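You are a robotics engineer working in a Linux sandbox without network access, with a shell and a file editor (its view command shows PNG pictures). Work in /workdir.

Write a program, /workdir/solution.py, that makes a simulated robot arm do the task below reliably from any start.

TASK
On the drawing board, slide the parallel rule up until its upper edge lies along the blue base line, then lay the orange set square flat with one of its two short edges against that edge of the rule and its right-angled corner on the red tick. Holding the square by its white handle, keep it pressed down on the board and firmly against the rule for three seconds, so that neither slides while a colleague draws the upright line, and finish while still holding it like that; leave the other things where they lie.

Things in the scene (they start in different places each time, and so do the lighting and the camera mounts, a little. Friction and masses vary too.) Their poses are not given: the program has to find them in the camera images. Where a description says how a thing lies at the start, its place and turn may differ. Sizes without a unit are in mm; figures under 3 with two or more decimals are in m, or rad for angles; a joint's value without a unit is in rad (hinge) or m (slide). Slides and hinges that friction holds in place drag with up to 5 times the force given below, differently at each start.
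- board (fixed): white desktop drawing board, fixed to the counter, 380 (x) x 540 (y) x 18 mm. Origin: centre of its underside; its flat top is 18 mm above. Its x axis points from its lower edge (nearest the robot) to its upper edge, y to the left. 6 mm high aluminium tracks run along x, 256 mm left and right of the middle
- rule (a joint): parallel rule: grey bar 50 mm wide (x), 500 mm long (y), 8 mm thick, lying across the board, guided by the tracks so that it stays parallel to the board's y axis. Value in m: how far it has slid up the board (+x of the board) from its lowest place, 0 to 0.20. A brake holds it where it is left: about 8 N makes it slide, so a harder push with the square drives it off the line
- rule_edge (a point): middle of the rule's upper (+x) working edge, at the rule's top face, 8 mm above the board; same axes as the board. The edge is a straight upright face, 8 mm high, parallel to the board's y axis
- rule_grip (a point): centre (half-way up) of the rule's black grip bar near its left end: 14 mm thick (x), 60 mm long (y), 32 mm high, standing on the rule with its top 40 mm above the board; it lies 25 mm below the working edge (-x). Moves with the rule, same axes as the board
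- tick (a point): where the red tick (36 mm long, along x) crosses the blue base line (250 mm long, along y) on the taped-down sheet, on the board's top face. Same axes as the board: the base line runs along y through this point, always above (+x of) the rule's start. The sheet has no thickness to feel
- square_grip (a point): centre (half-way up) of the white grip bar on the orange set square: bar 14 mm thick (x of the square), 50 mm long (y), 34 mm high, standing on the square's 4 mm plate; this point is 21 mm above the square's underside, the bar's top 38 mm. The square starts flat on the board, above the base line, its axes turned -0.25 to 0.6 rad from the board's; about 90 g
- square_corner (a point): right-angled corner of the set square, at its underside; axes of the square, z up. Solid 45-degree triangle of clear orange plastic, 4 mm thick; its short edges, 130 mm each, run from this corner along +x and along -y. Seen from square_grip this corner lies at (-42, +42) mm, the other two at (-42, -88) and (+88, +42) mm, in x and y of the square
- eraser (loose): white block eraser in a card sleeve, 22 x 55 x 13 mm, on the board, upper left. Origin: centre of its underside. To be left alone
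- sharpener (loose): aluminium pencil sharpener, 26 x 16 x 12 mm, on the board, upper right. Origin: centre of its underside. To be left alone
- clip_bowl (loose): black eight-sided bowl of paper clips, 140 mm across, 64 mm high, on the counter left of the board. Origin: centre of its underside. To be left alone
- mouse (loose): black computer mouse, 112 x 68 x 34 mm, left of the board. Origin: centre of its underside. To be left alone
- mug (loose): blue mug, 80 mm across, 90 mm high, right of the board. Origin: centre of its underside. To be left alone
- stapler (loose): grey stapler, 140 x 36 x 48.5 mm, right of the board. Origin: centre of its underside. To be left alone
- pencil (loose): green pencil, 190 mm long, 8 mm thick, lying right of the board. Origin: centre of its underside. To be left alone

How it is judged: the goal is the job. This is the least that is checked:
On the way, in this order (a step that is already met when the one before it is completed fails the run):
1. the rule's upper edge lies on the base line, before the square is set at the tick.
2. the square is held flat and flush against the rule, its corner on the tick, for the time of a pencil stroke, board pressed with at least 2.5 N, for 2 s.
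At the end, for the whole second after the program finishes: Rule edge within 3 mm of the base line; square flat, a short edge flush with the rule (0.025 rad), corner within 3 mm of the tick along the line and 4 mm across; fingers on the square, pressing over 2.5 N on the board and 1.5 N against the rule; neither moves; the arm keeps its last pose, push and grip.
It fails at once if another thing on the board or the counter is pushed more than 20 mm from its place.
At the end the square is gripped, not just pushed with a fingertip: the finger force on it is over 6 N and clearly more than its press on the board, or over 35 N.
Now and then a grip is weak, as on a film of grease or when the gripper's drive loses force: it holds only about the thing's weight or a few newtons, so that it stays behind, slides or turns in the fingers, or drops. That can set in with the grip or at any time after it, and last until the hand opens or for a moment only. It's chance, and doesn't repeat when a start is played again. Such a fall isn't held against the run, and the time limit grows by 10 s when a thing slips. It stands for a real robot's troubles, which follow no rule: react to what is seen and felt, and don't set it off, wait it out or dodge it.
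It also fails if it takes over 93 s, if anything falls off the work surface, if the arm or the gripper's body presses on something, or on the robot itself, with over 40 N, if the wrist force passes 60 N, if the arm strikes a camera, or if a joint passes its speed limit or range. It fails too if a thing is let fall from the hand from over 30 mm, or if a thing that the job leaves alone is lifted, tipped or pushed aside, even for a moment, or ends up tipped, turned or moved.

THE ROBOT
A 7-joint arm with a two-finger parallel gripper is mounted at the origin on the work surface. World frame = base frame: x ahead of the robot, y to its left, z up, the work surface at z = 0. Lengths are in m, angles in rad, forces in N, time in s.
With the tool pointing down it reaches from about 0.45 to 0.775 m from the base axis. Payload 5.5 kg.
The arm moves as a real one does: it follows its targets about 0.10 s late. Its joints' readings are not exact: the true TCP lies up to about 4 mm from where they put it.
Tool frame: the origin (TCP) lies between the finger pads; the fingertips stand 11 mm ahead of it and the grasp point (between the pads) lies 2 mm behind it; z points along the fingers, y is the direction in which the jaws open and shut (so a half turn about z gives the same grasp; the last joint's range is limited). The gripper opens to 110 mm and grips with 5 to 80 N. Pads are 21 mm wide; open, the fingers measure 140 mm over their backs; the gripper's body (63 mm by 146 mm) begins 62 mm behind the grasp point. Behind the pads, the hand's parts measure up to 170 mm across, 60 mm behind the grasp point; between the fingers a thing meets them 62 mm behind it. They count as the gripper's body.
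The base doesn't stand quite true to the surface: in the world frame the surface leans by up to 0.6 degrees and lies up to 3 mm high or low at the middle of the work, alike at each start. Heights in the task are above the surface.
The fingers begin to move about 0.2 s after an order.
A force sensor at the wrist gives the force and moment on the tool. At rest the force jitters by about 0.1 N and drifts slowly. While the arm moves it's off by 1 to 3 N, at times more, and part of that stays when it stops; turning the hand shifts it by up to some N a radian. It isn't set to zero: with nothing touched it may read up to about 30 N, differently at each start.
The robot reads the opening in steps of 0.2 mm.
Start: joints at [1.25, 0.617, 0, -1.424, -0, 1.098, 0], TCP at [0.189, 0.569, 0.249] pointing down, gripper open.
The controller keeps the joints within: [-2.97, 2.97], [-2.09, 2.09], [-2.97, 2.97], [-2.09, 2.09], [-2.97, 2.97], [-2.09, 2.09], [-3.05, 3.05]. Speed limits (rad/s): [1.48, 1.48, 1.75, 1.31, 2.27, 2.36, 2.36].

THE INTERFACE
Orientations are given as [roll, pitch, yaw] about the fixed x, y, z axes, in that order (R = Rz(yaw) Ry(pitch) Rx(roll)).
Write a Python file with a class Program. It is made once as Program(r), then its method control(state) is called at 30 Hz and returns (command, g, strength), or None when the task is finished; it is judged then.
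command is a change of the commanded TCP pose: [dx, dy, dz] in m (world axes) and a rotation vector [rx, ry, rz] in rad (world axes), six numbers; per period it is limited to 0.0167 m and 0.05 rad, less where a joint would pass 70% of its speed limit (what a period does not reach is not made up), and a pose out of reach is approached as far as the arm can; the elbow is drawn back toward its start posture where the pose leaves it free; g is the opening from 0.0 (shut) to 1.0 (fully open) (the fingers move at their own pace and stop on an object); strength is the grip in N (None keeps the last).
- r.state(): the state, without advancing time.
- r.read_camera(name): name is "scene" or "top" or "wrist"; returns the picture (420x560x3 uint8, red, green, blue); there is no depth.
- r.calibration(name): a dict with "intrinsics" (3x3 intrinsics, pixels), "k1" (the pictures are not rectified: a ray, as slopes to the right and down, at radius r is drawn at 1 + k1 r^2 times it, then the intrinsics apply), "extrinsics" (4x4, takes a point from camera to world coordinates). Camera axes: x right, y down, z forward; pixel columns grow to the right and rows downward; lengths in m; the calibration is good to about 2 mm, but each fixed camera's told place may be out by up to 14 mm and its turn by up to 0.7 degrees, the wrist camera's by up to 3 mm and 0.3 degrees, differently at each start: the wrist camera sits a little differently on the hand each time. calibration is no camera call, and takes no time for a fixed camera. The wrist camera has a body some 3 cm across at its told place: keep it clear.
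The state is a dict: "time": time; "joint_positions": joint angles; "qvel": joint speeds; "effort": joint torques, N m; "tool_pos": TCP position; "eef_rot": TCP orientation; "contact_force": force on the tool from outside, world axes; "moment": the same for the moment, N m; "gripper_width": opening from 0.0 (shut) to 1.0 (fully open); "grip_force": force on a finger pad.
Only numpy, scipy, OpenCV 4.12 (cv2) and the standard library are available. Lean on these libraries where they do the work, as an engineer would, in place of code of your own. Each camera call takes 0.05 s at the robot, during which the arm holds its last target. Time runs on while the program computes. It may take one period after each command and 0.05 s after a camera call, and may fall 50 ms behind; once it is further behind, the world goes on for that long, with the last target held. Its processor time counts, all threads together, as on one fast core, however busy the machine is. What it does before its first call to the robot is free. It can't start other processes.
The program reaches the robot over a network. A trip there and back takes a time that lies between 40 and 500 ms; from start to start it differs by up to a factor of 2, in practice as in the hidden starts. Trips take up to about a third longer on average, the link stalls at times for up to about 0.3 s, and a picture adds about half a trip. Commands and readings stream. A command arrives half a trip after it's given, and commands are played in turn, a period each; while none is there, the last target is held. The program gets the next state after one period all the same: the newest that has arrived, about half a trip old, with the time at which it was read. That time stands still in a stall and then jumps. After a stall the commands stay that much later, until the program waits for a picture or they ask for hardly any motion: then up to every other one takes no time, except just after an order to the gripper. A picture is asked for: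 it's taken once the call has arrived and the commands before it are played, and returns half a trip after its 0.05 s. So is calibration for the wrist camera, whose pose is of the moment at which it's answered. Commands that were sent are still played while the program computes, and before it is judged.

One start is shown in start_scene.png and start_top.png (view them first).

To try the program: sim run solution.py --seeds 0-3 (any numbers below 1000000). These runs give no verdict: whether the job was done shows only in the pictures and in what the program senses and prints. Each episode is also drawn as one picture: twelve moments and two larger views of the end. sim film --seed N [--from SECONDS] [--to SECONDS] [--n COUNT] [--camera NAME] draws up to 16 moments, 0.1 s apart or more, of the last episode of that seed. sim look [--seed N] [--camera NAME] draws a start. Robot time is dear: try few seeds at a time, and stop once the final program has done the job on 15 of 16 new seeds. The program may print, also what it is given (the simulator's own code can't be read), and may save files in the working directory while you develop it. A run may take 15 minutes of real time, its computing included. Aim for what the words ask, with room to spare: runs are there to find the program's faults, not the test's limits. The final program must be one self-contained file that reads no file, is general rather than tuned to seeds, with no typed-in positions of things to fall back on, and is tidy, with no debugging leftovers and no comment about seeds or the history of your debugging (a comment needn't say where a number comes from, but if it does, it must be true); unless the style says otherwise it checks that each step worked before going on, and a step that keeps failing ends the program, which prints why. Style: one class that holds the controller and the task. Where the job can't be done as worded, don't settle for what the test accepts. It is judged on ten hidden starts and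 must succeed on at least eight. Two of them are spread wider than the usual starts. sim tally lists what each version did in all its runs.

View /workdir/start_scene.png

View /workdir/start_top.png

```bash
cd /workdir; ls -la; sim --help; sim run --help; sim look --help; sim film --help; nproc; python3 -c "import cv2,scipy,numpy;print(cv2.__version__,scipy.__version__,numpy.__version__)"
```

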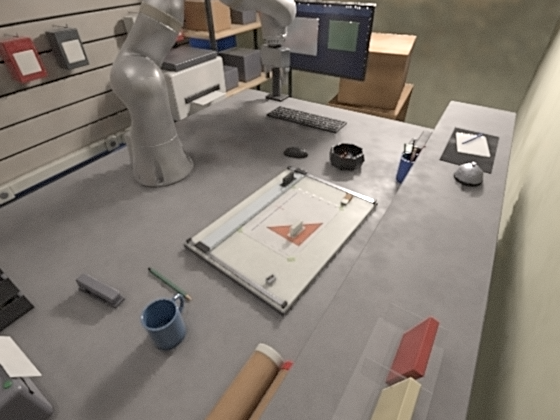

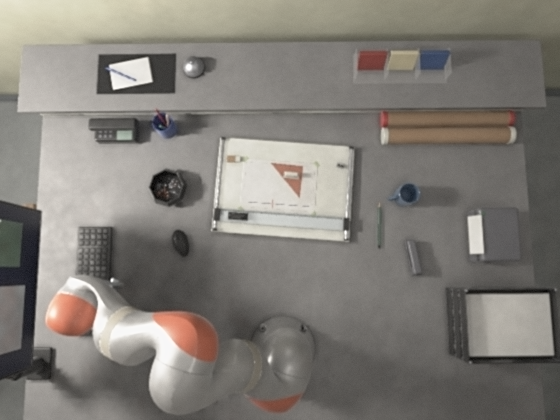

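```text
total 612
drwxr-xr-x  3 agent agent   4096 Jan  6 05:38 .
drwxr-xr-x 23 root  root    4096 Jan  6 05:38 ..
drwxr-xr-x  2 agent agent   4096 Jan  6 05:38 pics
-rw-r--r--  1 agent agent 335230 Jan  1  1970 start_scene.png
-rw-r--r--  1 agent agent 275729 Jan  1  1970 start_top.png
usage: sim [-h] {run,look,film,tally} ...

positional arguments:
  {run,look,film,tally}

options:
  -h, --help            show this help message and exit
usage: sim run [-h] [--seeds SEEDS] [--film] program

positional arguments:
  program

options:
  -h, --help     show this help message and exit
  --seeds SEEDS
  --film
usage: sim look [-h] [--seed SEED] [--camera CAMERA]

options:
  -h, --help       show this help message and exit
  --seed SEED
  --camera CAMERA
usage: sim film [-h] [--seed SEED] [--from START] [--to STOP] [--n N]
                [--camera CAMERA]

options:
  -h, --help       show this help message and exit
  --seed SEED
  --from START
  --to STOP
  --n N
  --camera CAMERA
4
4.12.0 1.16.1 2.3.5
```

```bash
cd /workdir; ls -la . pics; sim tally; sim look --seed 1 --camera top; sim look --seed 1 --camera wrist; sim look --seed 2 --camera top; sim look --seed 3 --camera top; ls pics
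```

```text
.:
total 612
drwxr-xr-x  3 agent agent   4096 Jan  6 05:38 .
drwxr-xr-x 23 root  root    4096 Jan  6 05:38 ..
drwxr-xr-x  2 agent agent   4096 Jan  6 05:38 pics
-rw-r--r--  1 agent agent 335230 Jan  1  1970 start_scene.png
-rw-r--r--  1 agent agent 275729 Jan  1  1970 start_top.png

pics:
total 8
drwxr-xr-x 2 agent agent 4096 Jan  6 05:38 .
drwxr-xr-x 3 agent agent 4096 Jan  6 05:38 ..
no runs yet
picture: /workdir/pics/look_1.png
picture: /workdir/pics/look_2.png
picture: /workdir/pics/look_3.png
picture: /workdir/pics/look_4.png
look_1.png
look_2.png
look_3.png
look_4.png
```

```bash
cd /workdir; python3 -c "
import cv2,numpy as np
a=[cv2.imread(f'pics/look_{i}.png') for i in (1,2,3,4)]
print([x.shape for x in a])
cv2.imwrite('m.png',np.vstack([np.hstack(a[:2]),np.hstack(a[2:])]))
t=cv2.imread('start_top.png')[120:260,195:375];s=cv2.imread('start_scene.png')[160:320,175:390]
cv2.imwrite('z.png',np.vstack([cv2.resize(t,(900,700),interpolation=cv2.INTER_CUBIC),cv2.resize(s,(900,670),interpolation=cv2.INTER_CUBIC)]))
"
```

View /workdir/m.png

View /workdir/z.png

```text
[(420, 560, 3), (420, 560, 3), (420, 560, 3), (420, 560, 3)]
```

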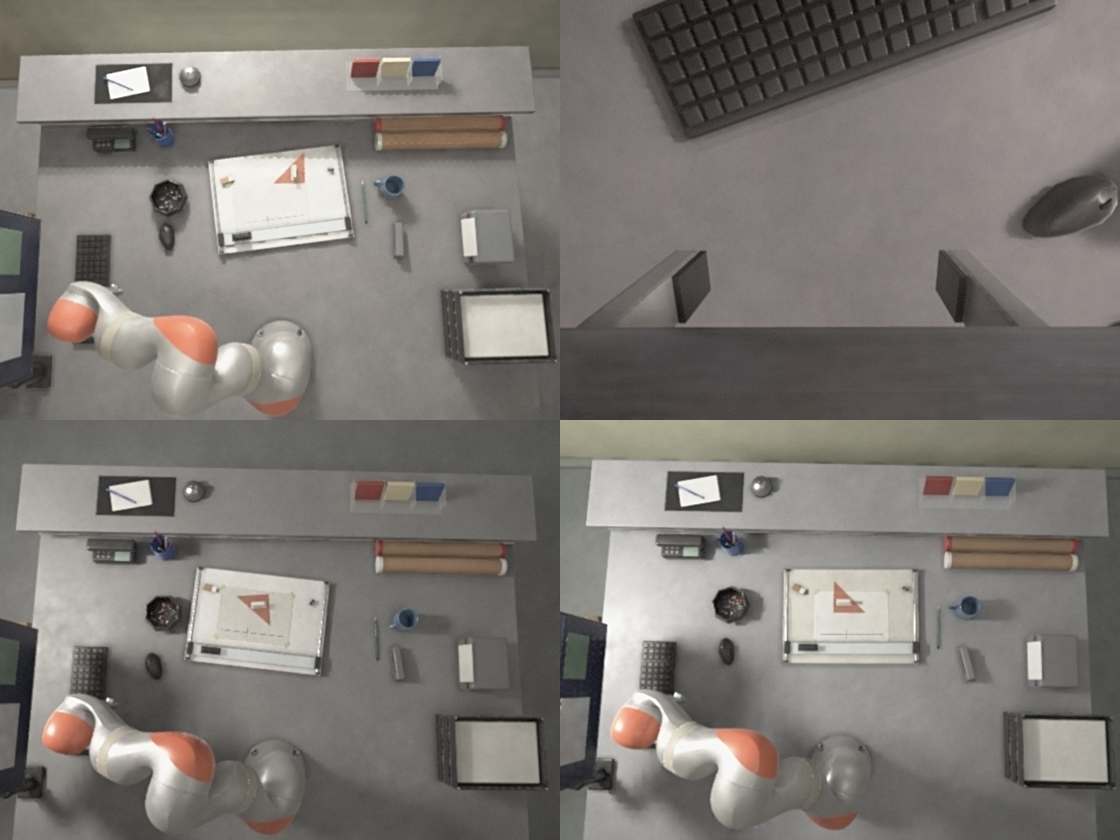

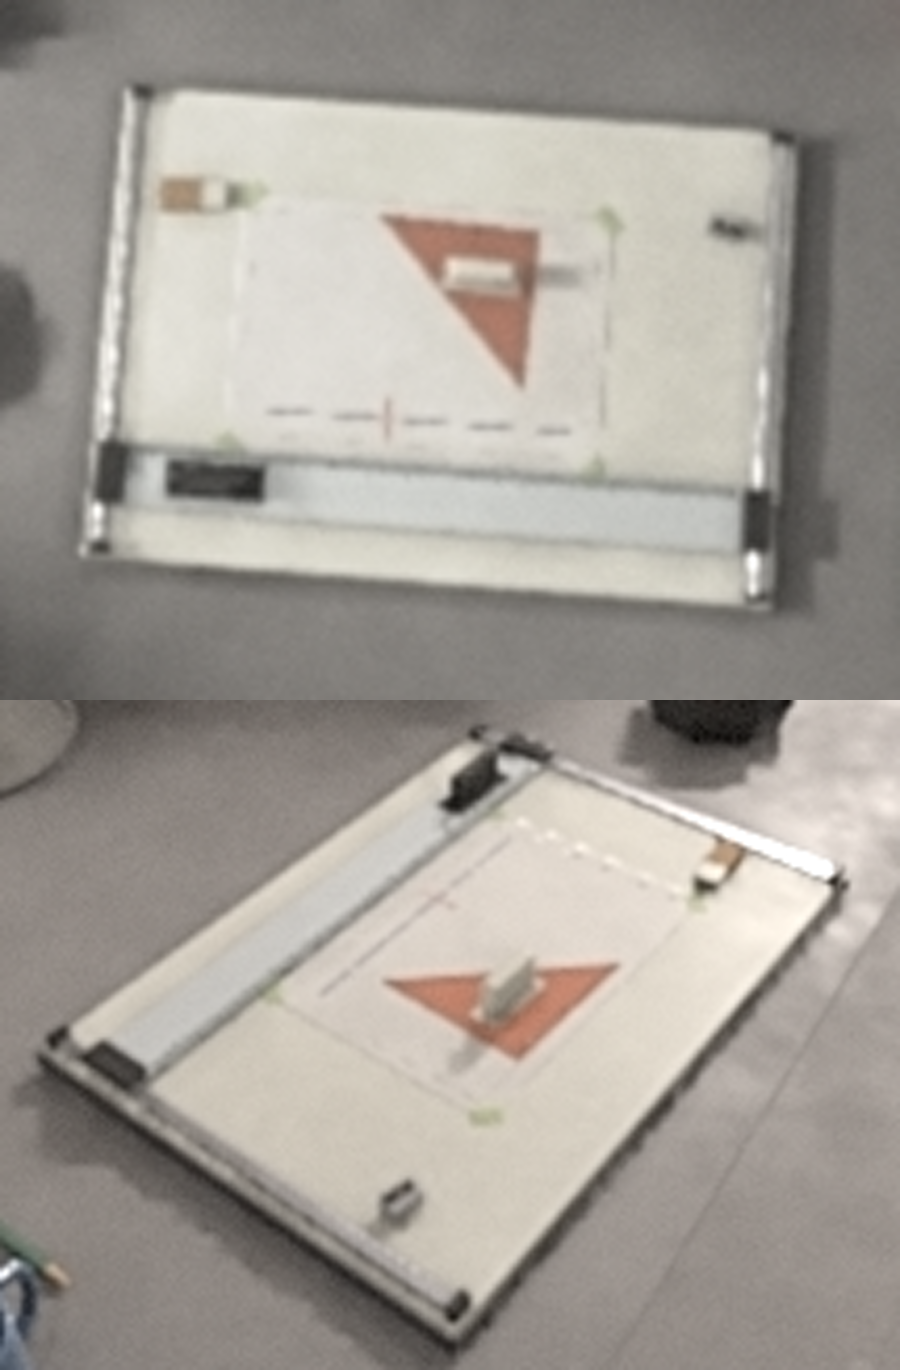

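```bash
cd /workdir; mkdir -p d; cat > probe.py <<'E'
import numpy as np, cv2, pickle, time
from scipy.spatial.transform import Rotation as Rot
np.set_printoptions(precision=4,suppress=True,linewidth=170)
class Program:
    def __init__(s,r):
        s.r=r; s.g=1.; s.gen=s.task(); s.shots=[]; s.log=[]
    def control(s,st):
        s.st=st
        c=next(s.gen,None)
        s.log.append((st,c))
        if c is None:
            pickle.dump((s.shots,s.log),open('d/probe_%d.pkl'%int(abs(s.r.calibration('top')['extrinsics'][0][3])*1e5),'wb')); return None
        return c,s.g,None
    def shot(s,n):
        im=s.r.read_camera(n); c=s.r.calibration(n); s.shots.append((n,im,c,s.r.state())); return c
    def move(s,p,R,T):
        n=int(T*30); dp=np.array(p)-s.p; dr=(R*s.R.inv()).as_rotvec()
        u=np.linspace(0,1,n+1); u=u*u*(3-2*u)
        for d in np.diff(u): yield np.r_[dp*d,dr*d]
        s.p=np.array(p); s.R=R
        for i in range(25): yield np.zeros(6)
        print(s.st['time'],'err',s.st['tool_pos']-s.p,(Rot.from_euler('xyz',s.st['eef_rot'])*R.inv()).as_rotvec(),'q',np.array(s.st['joint_positions']),'F',np.array(s.st['contact_force']))
    def task(s):
        print(s.st)
        s.p=np.array(s.st['tool_pos']); s.R=Rot.from_euler('xyz',s.st['eef_rot'])
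        for n in ('top','scene','wrist'):
            c=s.shot(n); print(n,c,s.r.state()['time'])
        T=np.eye(4);T[:3,:3]=s.R.as_matrix();T[:3,3]=s.p
        print(np.linalg.inv(T)@np.array(c['extrinsics']))
        y0=s.st['eef_rot'][2]-1.25
        D=lambda y:Rot.from_euler('xyz',[np.pi,0,y0+y])
        yield from s.move([.45,.35,.27],D(.65),2)
        for p,y in (([.55,0,.30],0),([.55,0,.18],0),([.5,.15,.15],0),([.62,0,.18],0),([.58,0,.2],1.57)):
            yield from s.move(p,D(y),2)
            c=s.shot('wrist')
            st=s.r.state();T[:3,:3]=Rot.from_euler('xyz',st['eef_rot']).as_matrix();T[:3,3]=st['tool_pos']
            print((np.linalg.inv(T)@np.array(c['extrinsics']))[:3])
E
sim run probe.py --seeds 1; ls d pics
```

```text
seed 1: ran (21.94 s)
  peaks (forces smoothed over 0.04 s; joint_speed as a share of its limit): {'wrist_N': 1.27, 'joint_speed': 0.45}
  printed:
    {'time': 0.0, 'joint_positions': array([ 1.25  ,  0.6173,  0.    , -1.4244,  0.    ,  1.0983, -0.    ]), 'qvel': array([-0.0023, -0.0001,  0.0026,  0.0019,  0.0017,  0.0016,  0.001 ]), 'effort': array([  0.0561, -60.0736,  -0.4103,  24.7476,  -0.5939,   0.0296,   0.0525]), 'tool_pos': array([0.1892, 0.5694, 0.2485]), 'eef_rot': array([ 3.1416,  0.0016, -1.8916]), 'contact_force': array([ 1.1715, -7.5038, -3.3992]), 'moment': array([ 0.0129, -0.049 ,  0.0912]), 'grip_force': 0.0, 'gripper_width': 1.0002352941176471}
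    top {'intrinsics': array([[469.8174,   0.    , 279.5778],
           [  0.    , 469.8174, 205.2806],
           [  0.    ,   0.    ,   1.    ]]), 'k1': -0.01030547903540235, 'extrinsics': array([[-0.0197, -0.9883,  0.151 ,  0.2745],
           [-0.9998,  0.0206,  0.0046,  0.0097],
           [-0.0076, -0.1509, -0.9885,  1.8623],
           [ 0.    ,  0.    ,  0.    ,  1.    ]])} 0.2083
    scene {'intrinsics': array([[312.3217,   0.    , 277.7584],
           [  0.    , 312.3217, 205.1251],
           [  0.    ,   0.    ,   1.    ]]), 'k1': -0.02954475797146129, 'extrinsics': array([[ 0.8171,  0.3541, -0.455 ,  1.018 ],
           [ 0.5765, -0.4889,  0.6547, -0.6599],
           [ 0.0094, -0.7972, -0.6036,  0.6591],
           [ 0.    ,  0.    ,  0.    ,  1.    ]])} 0.5417
    wrist {'intrinsics': array([[310.0141,   0.    , 278.4078],
           [  0.    , 310.0141, 209.1481],
           [  0.    ,   0.    ,   1.    ]]), 'k1': 0.0039464920365287265, 'extrinsics': array([[ 0.9488, -0.3048, -0.0832,  0.2148],
           [-0.3159, -0.9162, -0.2464,  0.6303],
           [-0.0011,  0.2601, -0.9656,  0.3756],
           [ 0.    ,  0.    ,  0.    ,  1.    ]])} 1.0
    [[ 0.0006  0.9652  0.2616 -0.0661]
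     [-1.      0.0003  0.0012 -0.0051]
     [ 0.0011 -0.2616  0.9652 -0.127 ]
     [ 0.      0.      0.      1.    ]]
    3.8333 err [-0.  0.  0.] [ 0.0001 -0.      0.    ] q [ 0.7462  0.5336 -0.1217 -1.5055  0.0691  1.1066 -0.0398] F [ 0.891 -7.42  -3.418]
    6.6667 err [0. 0. 0.] [ 0. -0. -0.] q [ 0.1396  0.463  -0.1926 -1.5373  0.0938  1.1503 -0.0715] F [ 0.4822 -7.3831 -3.1539]
    [[ 0.0007  0.9652  0.2616 -0.0661]
     [-1.      0.0003  0.0012 -0.0051]
     [ 0.0011 -0.2616  0.9652 -0.127 ]]
    10.0 err [ 0. -0.  0.] [-0.     -0.     -0.0001] q [ 0.0452  0.6081 -0.0624 -1.6463  0.0459  0.8886 -0.0349] F [ 0.7624 -7.3591 -3.3787]
    [[ 0.0006  0.9652  0.2617 -0.066 ]
     [-1.      0.0003  0.0012 -0.0051]
     [ 0.0011 -0.2617  0.9652 -0.127 ]]
    13.3583 err [0. 0. 0.] [ 0.     -0.0001  0.    ] q [ 0.3009  0.6057 -0.0124 -1.7503  0.01    0.7856  0.2836] F [ 0.762  -7.533  -3.3457]
    [[ 0.0006  0.9652  0.2616 -0.0661]
     [-1.      0.0003  0.0012 -0.0051]
     [ 0.0011 -0.2616  0.9652 -0.127 ]]
    16.7 err [0. 0. 0.] [-0. -0. -0.] q [ 0.0077  0.7424 -0.012  -1.4017  0.0097  0.9975 -0.0064] F [ 0.4048 -7.4106 -3.3886]
    [[ 0.0006  0.9652  0.2617 -0.066 ]
     [-1.      0.0003  0.0012 -0.0051]
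     [ 0.0011 -0.2617  0.9652 -0.127 ]]
    20.0417 err [0. 0. 0.] [ 0.     -0.0001  0.    ] q [-0.1431  0.6451  0.2085 -1.533  -0.1505  0.9792 -1.4613] F [ 1.168  -7.6159 -3.3044]
    [[ 0.0007  0.9652  0.2616 -0.066 ]
     [-1.      0.0004  0.0013 -0.0051]
     [ 0.0011 -0.2616  0.9652 -0.127 ]]
seed 1 drawn, picture: /workdir/pics/film_1_1.png
1 run
d:
probe_27445.pkl

pics:
film_1_1.png
look_1.png
look_2.png
look_3.png
look_4.png
```

```bash
cd /workdir; python3 -c "
import cv2,numpy as np,pickle
s,l=pickle.load(open('d/probe_27445.pkl','rb'))
a=[cv2.resize(x[1][...,::-1],None,fx=1.5,fy=1.5,interpolation=cv2.INTER_CUBIC) for x in s[3:]+[s[1]]]
cv2.imwrite('m.png',np.vstack([np.hstack(a[:2]),np.hstack(a[2:4]),np.hstack(a[4:6])]))
"
```

View /workdir/m.png

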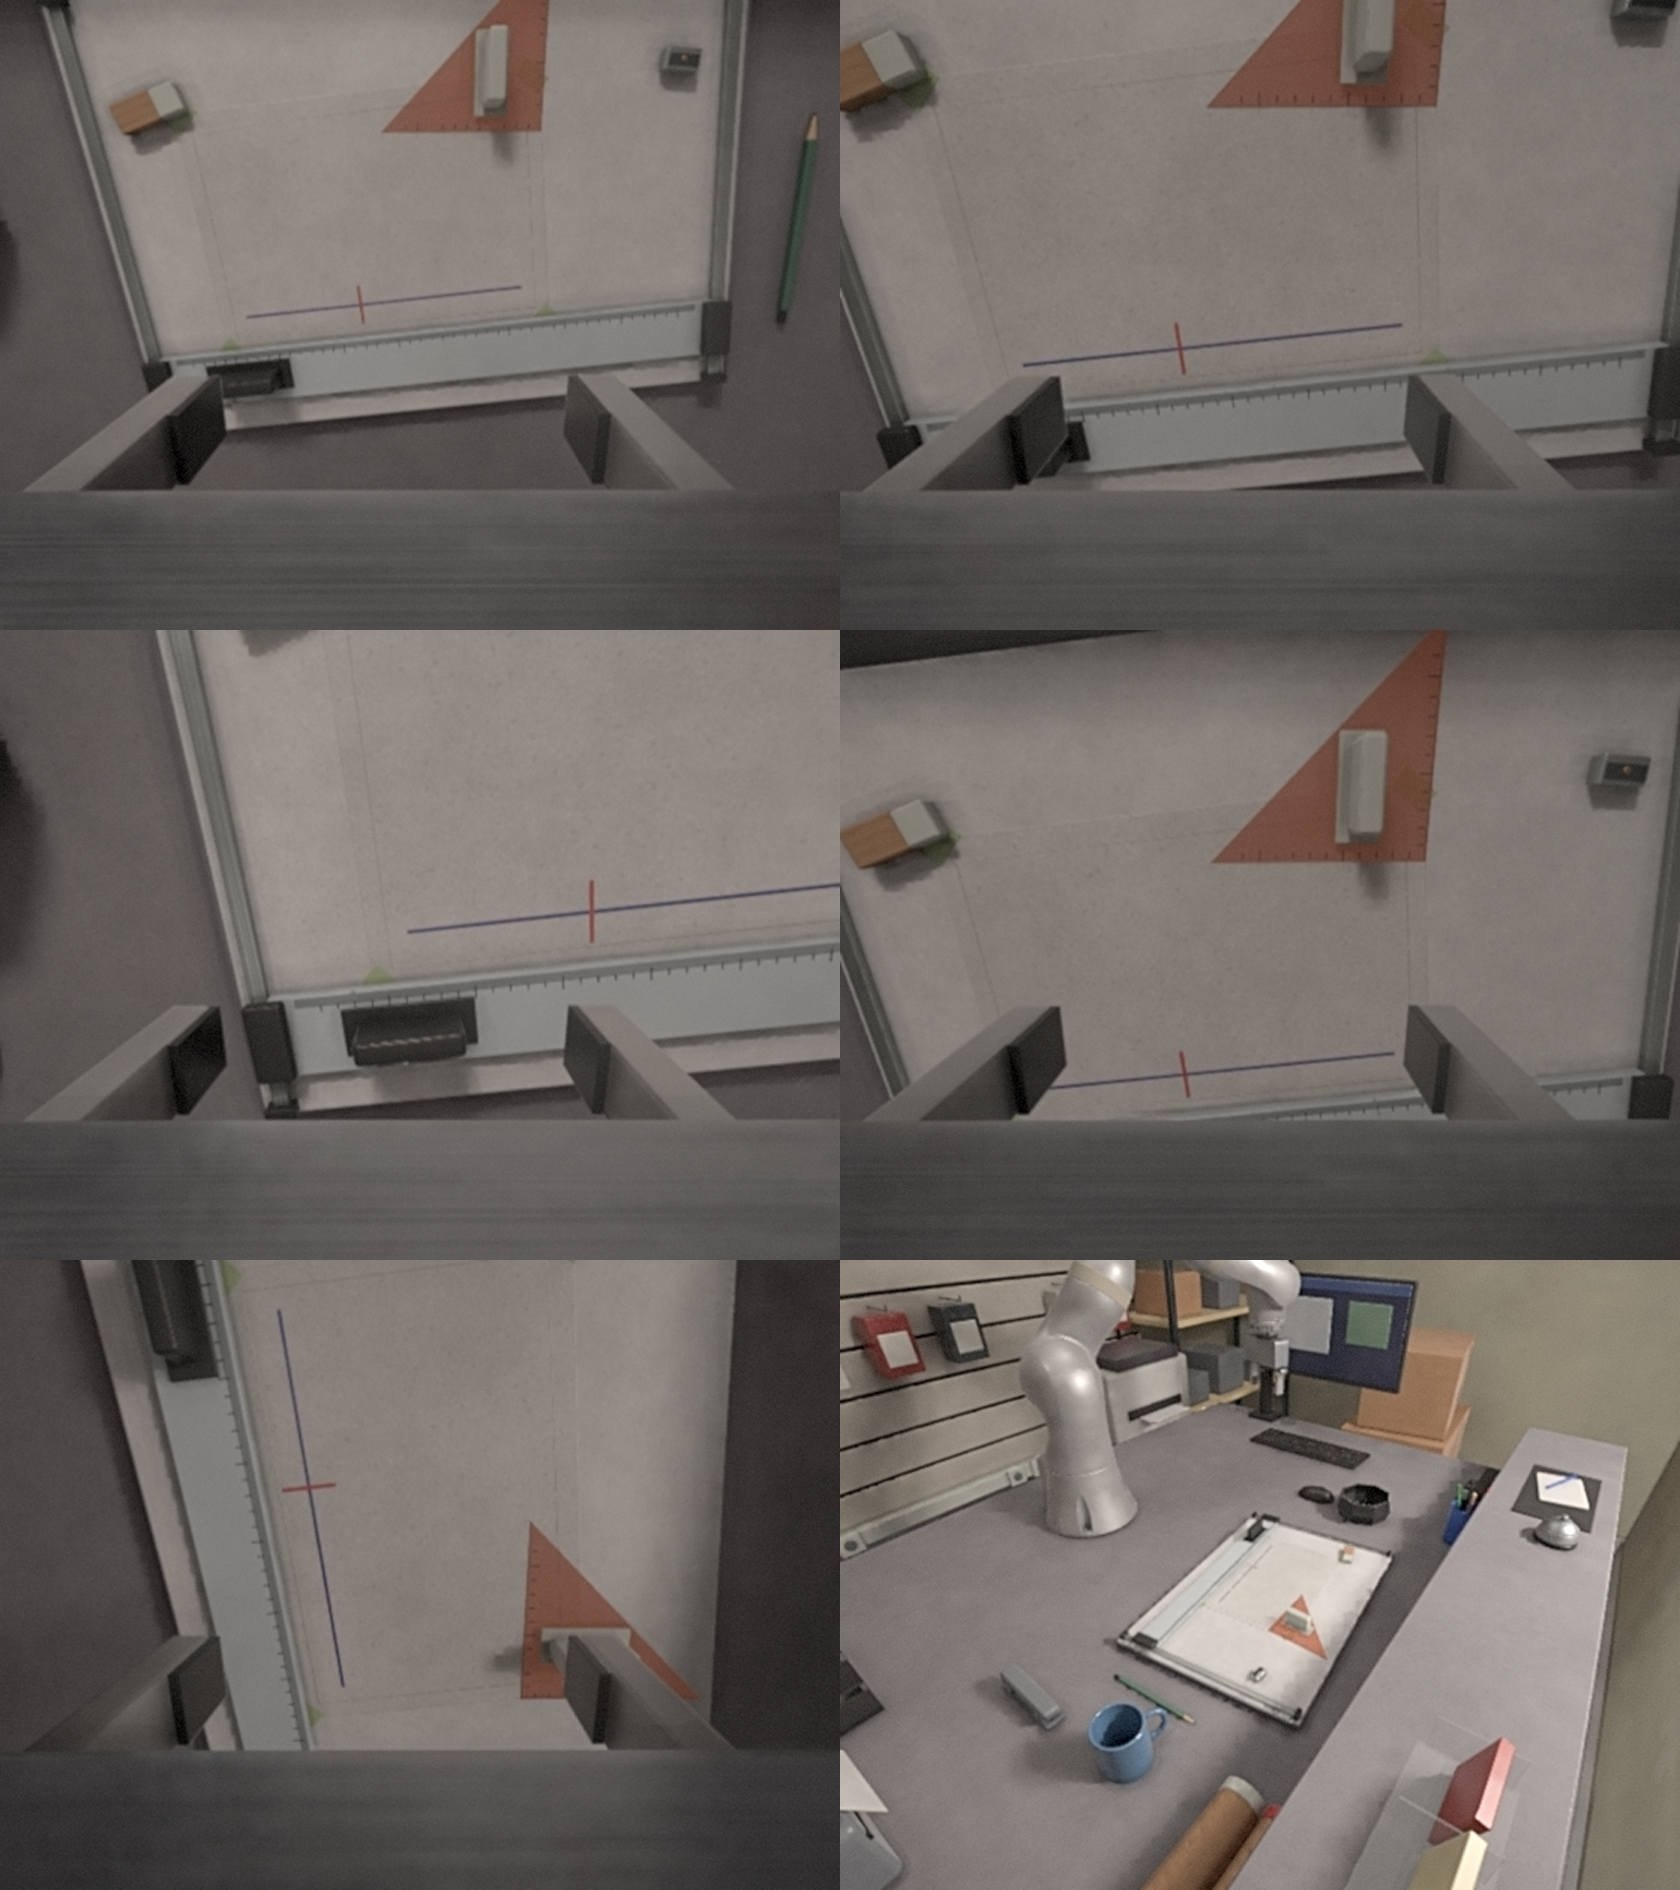

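```bash
cd /workdir; for i in $(seq 4 23); do sim look --seed $i --camera top >/dev/null; done; python3 -c "
import cv2,numpy as np,pickle
a=[cv2.resize(cv2.imread(f'pics/look_{i+1}.png')[110:280,185:385],None,fx=1.8,fy=1.8,interpolation=cv2.INTER_CUBIC) for i in range(4,24)]
for i,x in enumerate(a): cv2.putText(x,str(i+4),(5,20),0,.7,(0,255,255),2)
cv2.imwrite('m.png',np.vstack([np.hstack(a[i:i+5]) for i in range(0,20,5)]))
s,l=pickle.load(open('d/probe_27445.pkl','rb'))
def bp(c,u,v,z):
    K=c['intrinsics'];T=c['extrinsics'];p=cv2.undistortPoints(np.array([[[u,v]]],float),K,np.array([c['k1'],0,0,0]))[0,0];d=T[:3,:3]@[p[0],p[1],1];return T[:3,3]+d*(z-T[2,3])/d[2]
for z in (.1,.15,.2,.25,.3): print(z,bp(s[0][2],280,118,z),bp(s[1][2],(1440-840)/1.5,(1570-1260)/1.5,z))
F=np.array([np.r_[x[0]['contact_force'],x[0]['moment']] for x in l]);print(F[70:85].std(0));print(F[::12].round(3))
cv2.imwrite('z.png',np.vstack([cv2.resize(s[5][1][150:330,130:450,::-1],None,fx=4,fy=4,interpolation=cv2.INTER_CUBIC),cv2.resize(s[7][1][30:210,40:360,::-1],None,fx=4,fy=4,interpolation=cv2.INTER_CUBIC)]))
"
```

View /workdir/m.png

View /workdir/z.png

```text
0.1 [0.88851805 0.00941675 0.1       ] [0.89587281 0.15401507 0.1       ]
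0.15 [0.87109592 0.0094252  0.15      ] [0.90679852 0.08123352 0.15      ]
0.2 [0.85367379 0.00943366 0.2       ] [0.91772423 0.00845197 0.2       ]
0.25 [0.83625166 0.00944211 0.25      ] [ 0.92864994 -0.06432958  0.25      ]
0.3 [0.81882953 0.00945056 0.3       ] [ 0.93957565 -0.13711113  0.3       ]
[0.13016942 0.08271202 0.11033399 0.00806953 0.00912749 0.00368946]
[[ 1.172e+00 -7.504e+00 -3.399e+00  1.300e-02 -4.900e-02  9.100e-02]
 [ 9.680e-01 -6.565e+00 -3.590e+00  4.300e-02  1.300e-02  8.800e-02]
 [-4.290e-01 -5.860e+00 -1.870e+00  4.000e-02  2.000e-03  9.700e-02]
 [ 2.256e+00 -5.989e+00 -5.080e+00  1.100e-02 -5.000e-02  1.040e-01]
 [ 1.534e+00 -6.229e+00 -3.333e+00 -1.900e-02 -7.200e-02  1.090e-01]
 [ 4.730e-01 -8.389e+00 -3.509e+00 -5.000e-02 -1.170e-01  1.240e-01]
 [ 9.100e-01 -7.463e+00 -3.445e+00 -1.300e-02 -6.200e-02  1.190e-01]
 [ 1.048e+00 -7.395e+00 -3.430e+00 -2.700e-02 -5.600e-02  1.160e-01]
 [ 5.210e-01 -6.753e+00 -3.485e+00  6.100e-02 -4.100e-02  1.220e-01]
 [ 2.147e+00 -7.430e+00 -2.338e+00  2.300e-02 -5.800e-02  1.140e-01]
 [-3.540e-01 -8.655e+00 -1.717e+00 -2.000e-02 -5.900e-02  1.320e-01]
 [-1.320e-01 -8.480e+00 -5.290e+00 -8.000e-02 -7.100e-02  1.260e-01]
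 [ 3.370e-01 -8.528e+00 -3.779e+00 -1.020e-01 -8.100e-02  1.230e-01]
 [ 6.420e-01 -7.171e+00 -3.296e+00 -5.900e-02 -8.100e-02  1.210e-01]
 [ 6.560e-01 -7.312e+00 -3.535e+00 -6.500e-02 -7.300e-02  1.110e-01]
 [ 5.050e-01 -7.311e+00 -2.667e+00 -5.700e-02 -6.900e-02  1.110e-01]
 [ 7.540e-01 -7.289e+00 -3.448e+00 -5.600e-02 -7.500e-02  1.250e-01]
 [-1.600e-02 -6.535e+00 -2.383e+00 -5.300e-02 -6.500e-02  1.080e-01]
 [ 6.000e-01 -7.632e+00 -4.198e+00 -5.300e-02 -6.700e-02  1.160e-01]
 [ 6.200e-01 -7.851e+00 -3.770e+00 -5.700e-02 -6.400e-02  1.270e-01]
 [ 7.730e-01 -7.275e+00 -3.579e+00 -5.300e-02 -6.500e-02  1.110e-01]
 [ 7.550e-01 -7.531e+00 -3.219e+00 -5.900e-02 -7.200e-02  1.100e-01]
 [ 7.830e-01 -7.683e+00 -3.392e+00 -8.900e-02 -7.400e-02  1.050e-01]
 [ 7.450e-01 -7.872e+00 -2.622e+00 -6.600e-02 -7.600e-02  1.250e-01]
 [ 3.860e-01 -8.157e+00 -3.467e+00 -6.500e-02 -7.600e-02  1.200e-01]
 [ 1.913e+00 -8.507e+00 -4.097e+00 -4.400e-02 -7.200e-02  1.340e-01]
 [ 5.130e-01 -7.608e+00 -2.689e+00 -3.900e-02 -6.000e-02  1.140e-01]
 [ 7.570e-01 -7.152e+00 -3.321e+00 -2.500e-02 -6.100e-02  1.270e-01]
 [ 6.460e-01 -7.494e+00 -3.560e+00 -6.400e-02 -5.500e-02  1.260e-01]
 [ 4.040e-01 -7.130e+00 -3.507e+00 -5.300e-02 -5.300e-02  1.030e-01]
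 [-9.100e-02 -6.345e+00 -3.562e+00 -3.700e-02 -5.600e-02  1.050e-01]
 [ 1.423e+00 -8.606e+00 -3.619e+00 -8.500e-02 -1.220e-01  1.000e-01]
 [ 9.380e-01 -7.983e+00 -3.952e+00 -6.100e-02 -8.800e-02  1.140e-01]
 [ 1.210e+00 -7.577e+00 -4.072e+00 -1.190e-01 -1.280e-01  1.100e-01]
 [ 5.460e-01 -8.035e+00 -3.556e+00 -8.300e-02 -8.700e-02  1.290e-01]
 [ 7.250e-01 -7.273e+00 -3.431e+00 -6.700e-02 -4.700e-02  1.050e-01]
 [ 6.550e-01 -7.449e+00 -3.587e+00 -4.300e-02 -7.500e-02  1.230e-01]
 [ 9.090e-01 -6.850e+00 -3.472e+00 -4.000e-02 -7.500e-02  1.140e-01]
 [ 5.350e-01 -7.218e+00 -2.624e+00 -2.200e-02 -6.200e-02  1.290e-01]
 [ 1.221e+00 -7.582e+00 -3.599e+00 -1.800e-02 -5.600e-02  1.100e-01]
 [ 5.880e-01 -7.306e+00 -2.952e+00  1.200e-02 -3.100e-02  7.900e-02]
 [ 1.712e+00 -7.453e+00 -3.200e+00  2.700e-02 -3.100e-02  5.700e-02]
 [ 1.380e+00 -7.450e+00 -3.770e+00  1.700e-02 -3.100e-02  5.800e-02]]
```

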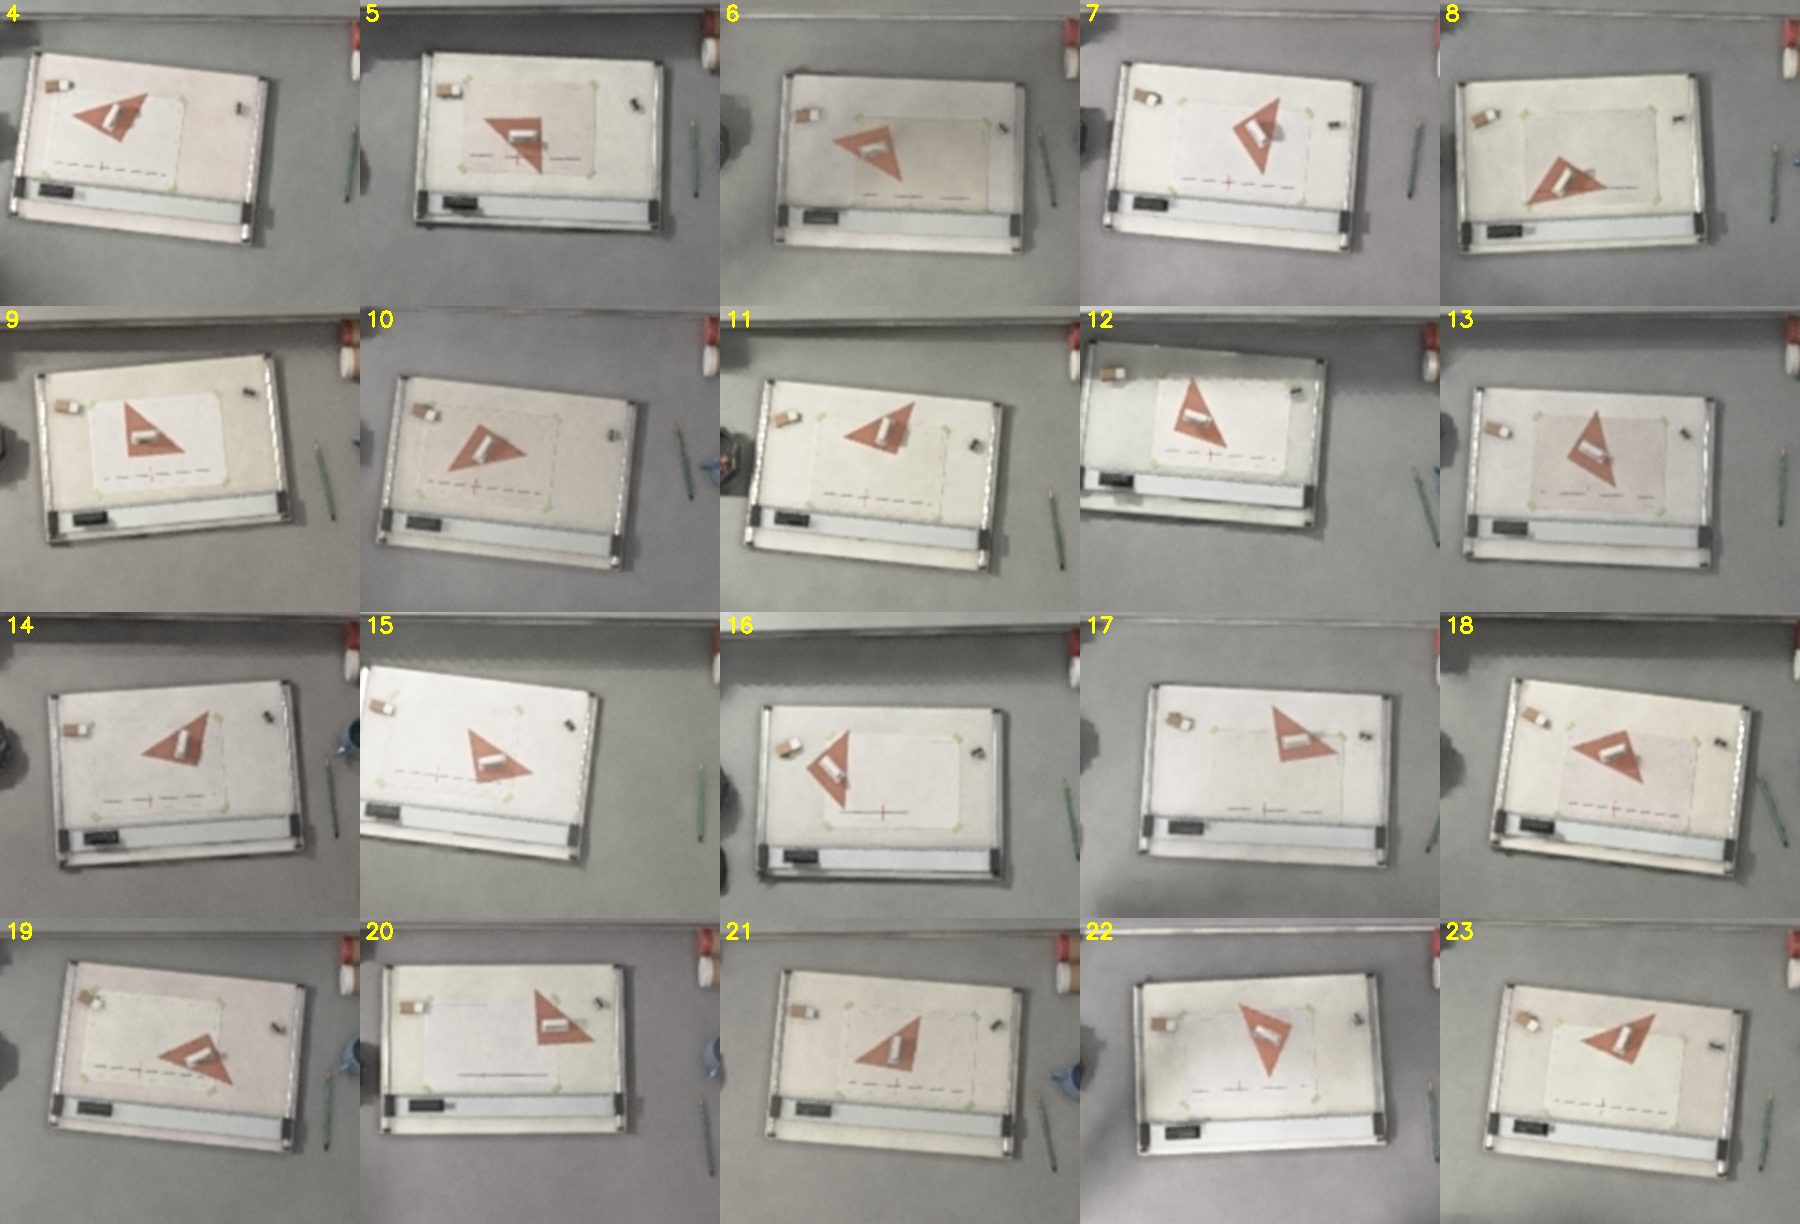

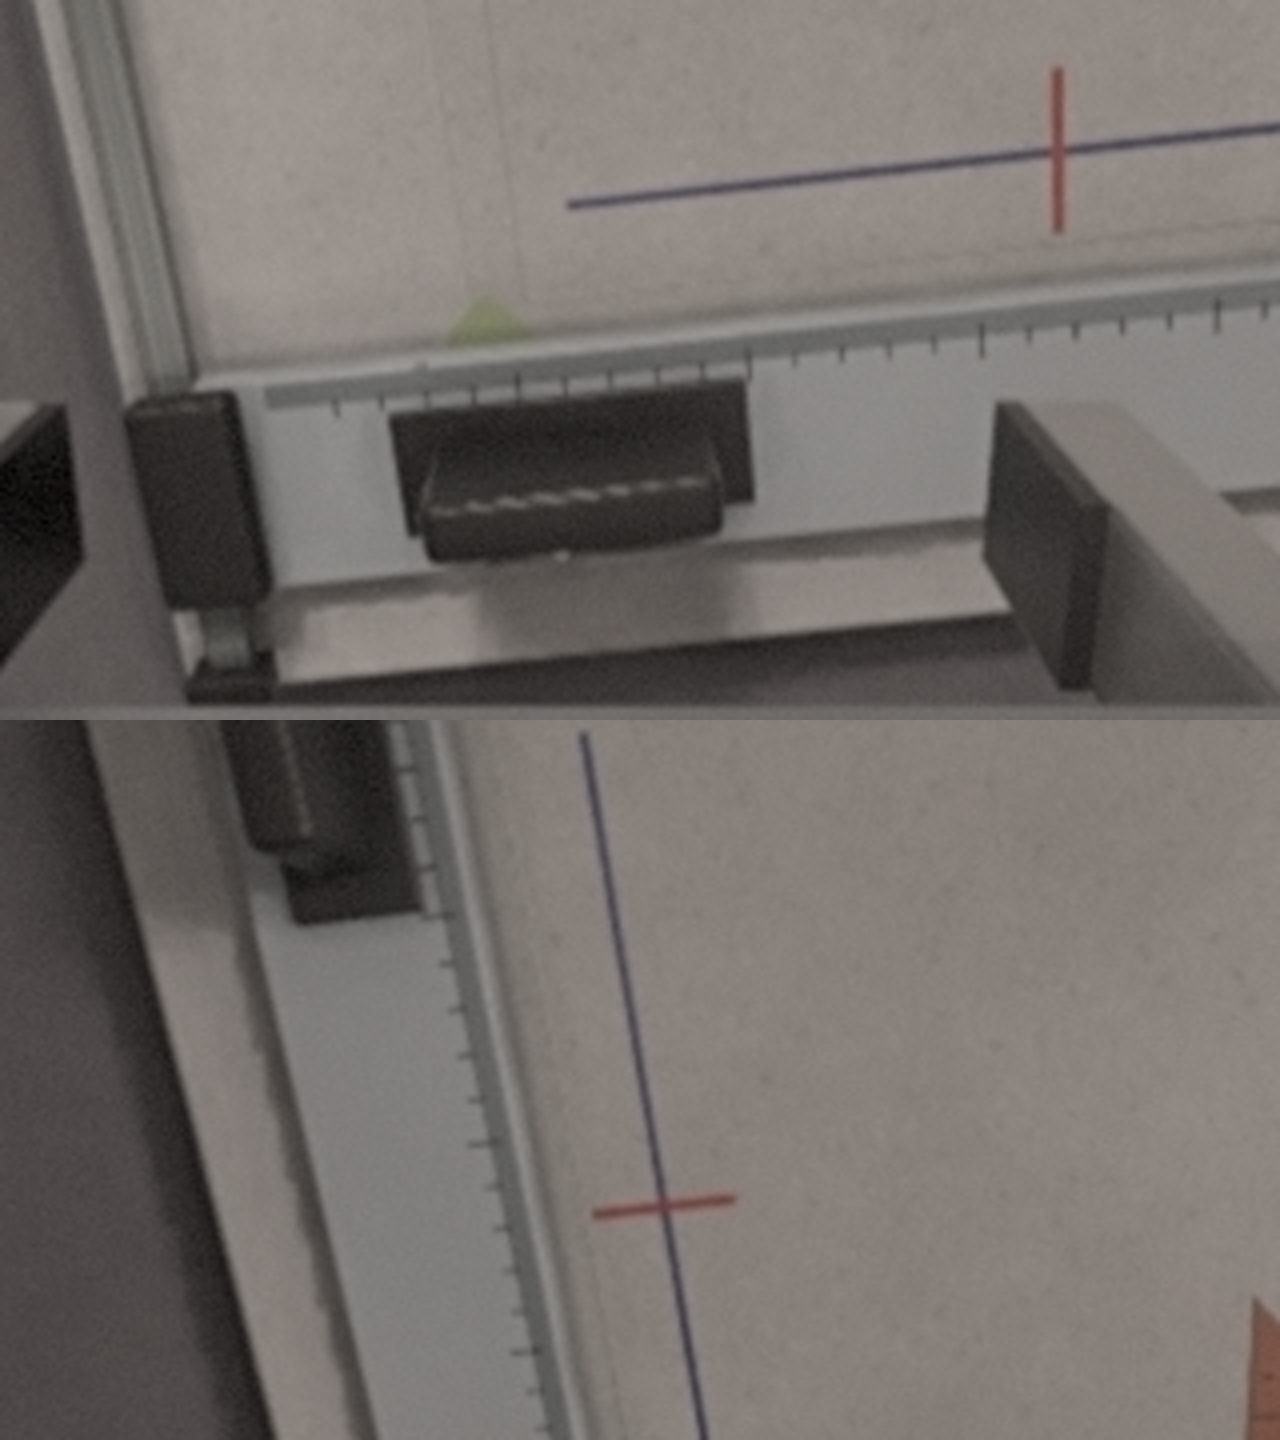

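```bash
cd /workdir; cat > o.py <<'E'
import cv2,numpy as np,pickle
s,l=pickle.load(open('d/probe_27445.pkl','rb'))
def ortho(sh,c0,a,z,ex,ey,res):
    c=sh[2];T=np.linalg.inv(c['extrinsics'])
    X,Y=np.meshgrid(np.arange(ex,-ex,-res),np.arange(ey,-ey,-res),indexing='ij')
    P=np.stack([c0[0]+X*np.cos(a)-Y*np.sin(a),c0[1]+X*np.sin(a)+Y*np.cos(a),X*0+z],-1)@T[:3,:3].T+T[:3,3]
    q=P[...,:2]/P[...,2:];q=q*(1+c['k1']*(q**2).sum(-1,keepdims=True));K=c['intrinsics']
    return cv2.remap(sh[1],(q[...,0]*K[0,0]+K[0,2]).astype('f4'),(q[...,1]*K[1,1]+K[1,2]).astype('f4'),cv2.INTER_CUBIC)[...,::-1]
o=np.vstack([ortho(s[i],(.44,.14),.105,.028,.06,.14,.00025) for i in (5,7)])
rows=[]
for i in (3,7):
    f=s[i][1].astype('f4')+4;R,G,B=f[...,0],f[...,1],f[...,2]
    r=np.log(R/G);b=np.log(2*B/(R+G))
    rows.append(np.hstack([(r-np.median(r[:250]))*400+40,(b-np.median(b[:250]))*600+40]))
cv2.imwrite('z.png',np.vstack([o[:,:1120],cv2.cvtColor(np.clip(np.vstack(rows),0,255).astype('u1'),8)]))
im=s[3][1];print(im[70,300],im[77,88],im[150,250]);print(im[194:203,290]);print(im[196,235:245]);print(im[83:92,290])
E
python3 o.py
```

View /workdir/z.png

```text
[128  87  73] [129  99  77] [147 139 133]
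[[145 138 135]
 [141 134 133]
 [129 122 122]
 [100  93  94]
 [114 108 108]
 [139 133 131]
 [144 137 134]
 [144 136 132]
 [146 138 133]]
[[148 137 132]
 [148 134 129]
 [152 132 127]
 [139 115 110]
 [120  93  88]
 [132 107 102]
 [150 130 125]
 [150 135 130]
 [149 138 132]
 [147 138 132]]
[[126  86  72]
 [127  88  75]
 [125  89  77]
 [119  87  76]
 [120  94  84]
 [132 112 104]
 [144 129 121]
 [149 137 131]
 [144 135 128]]
```

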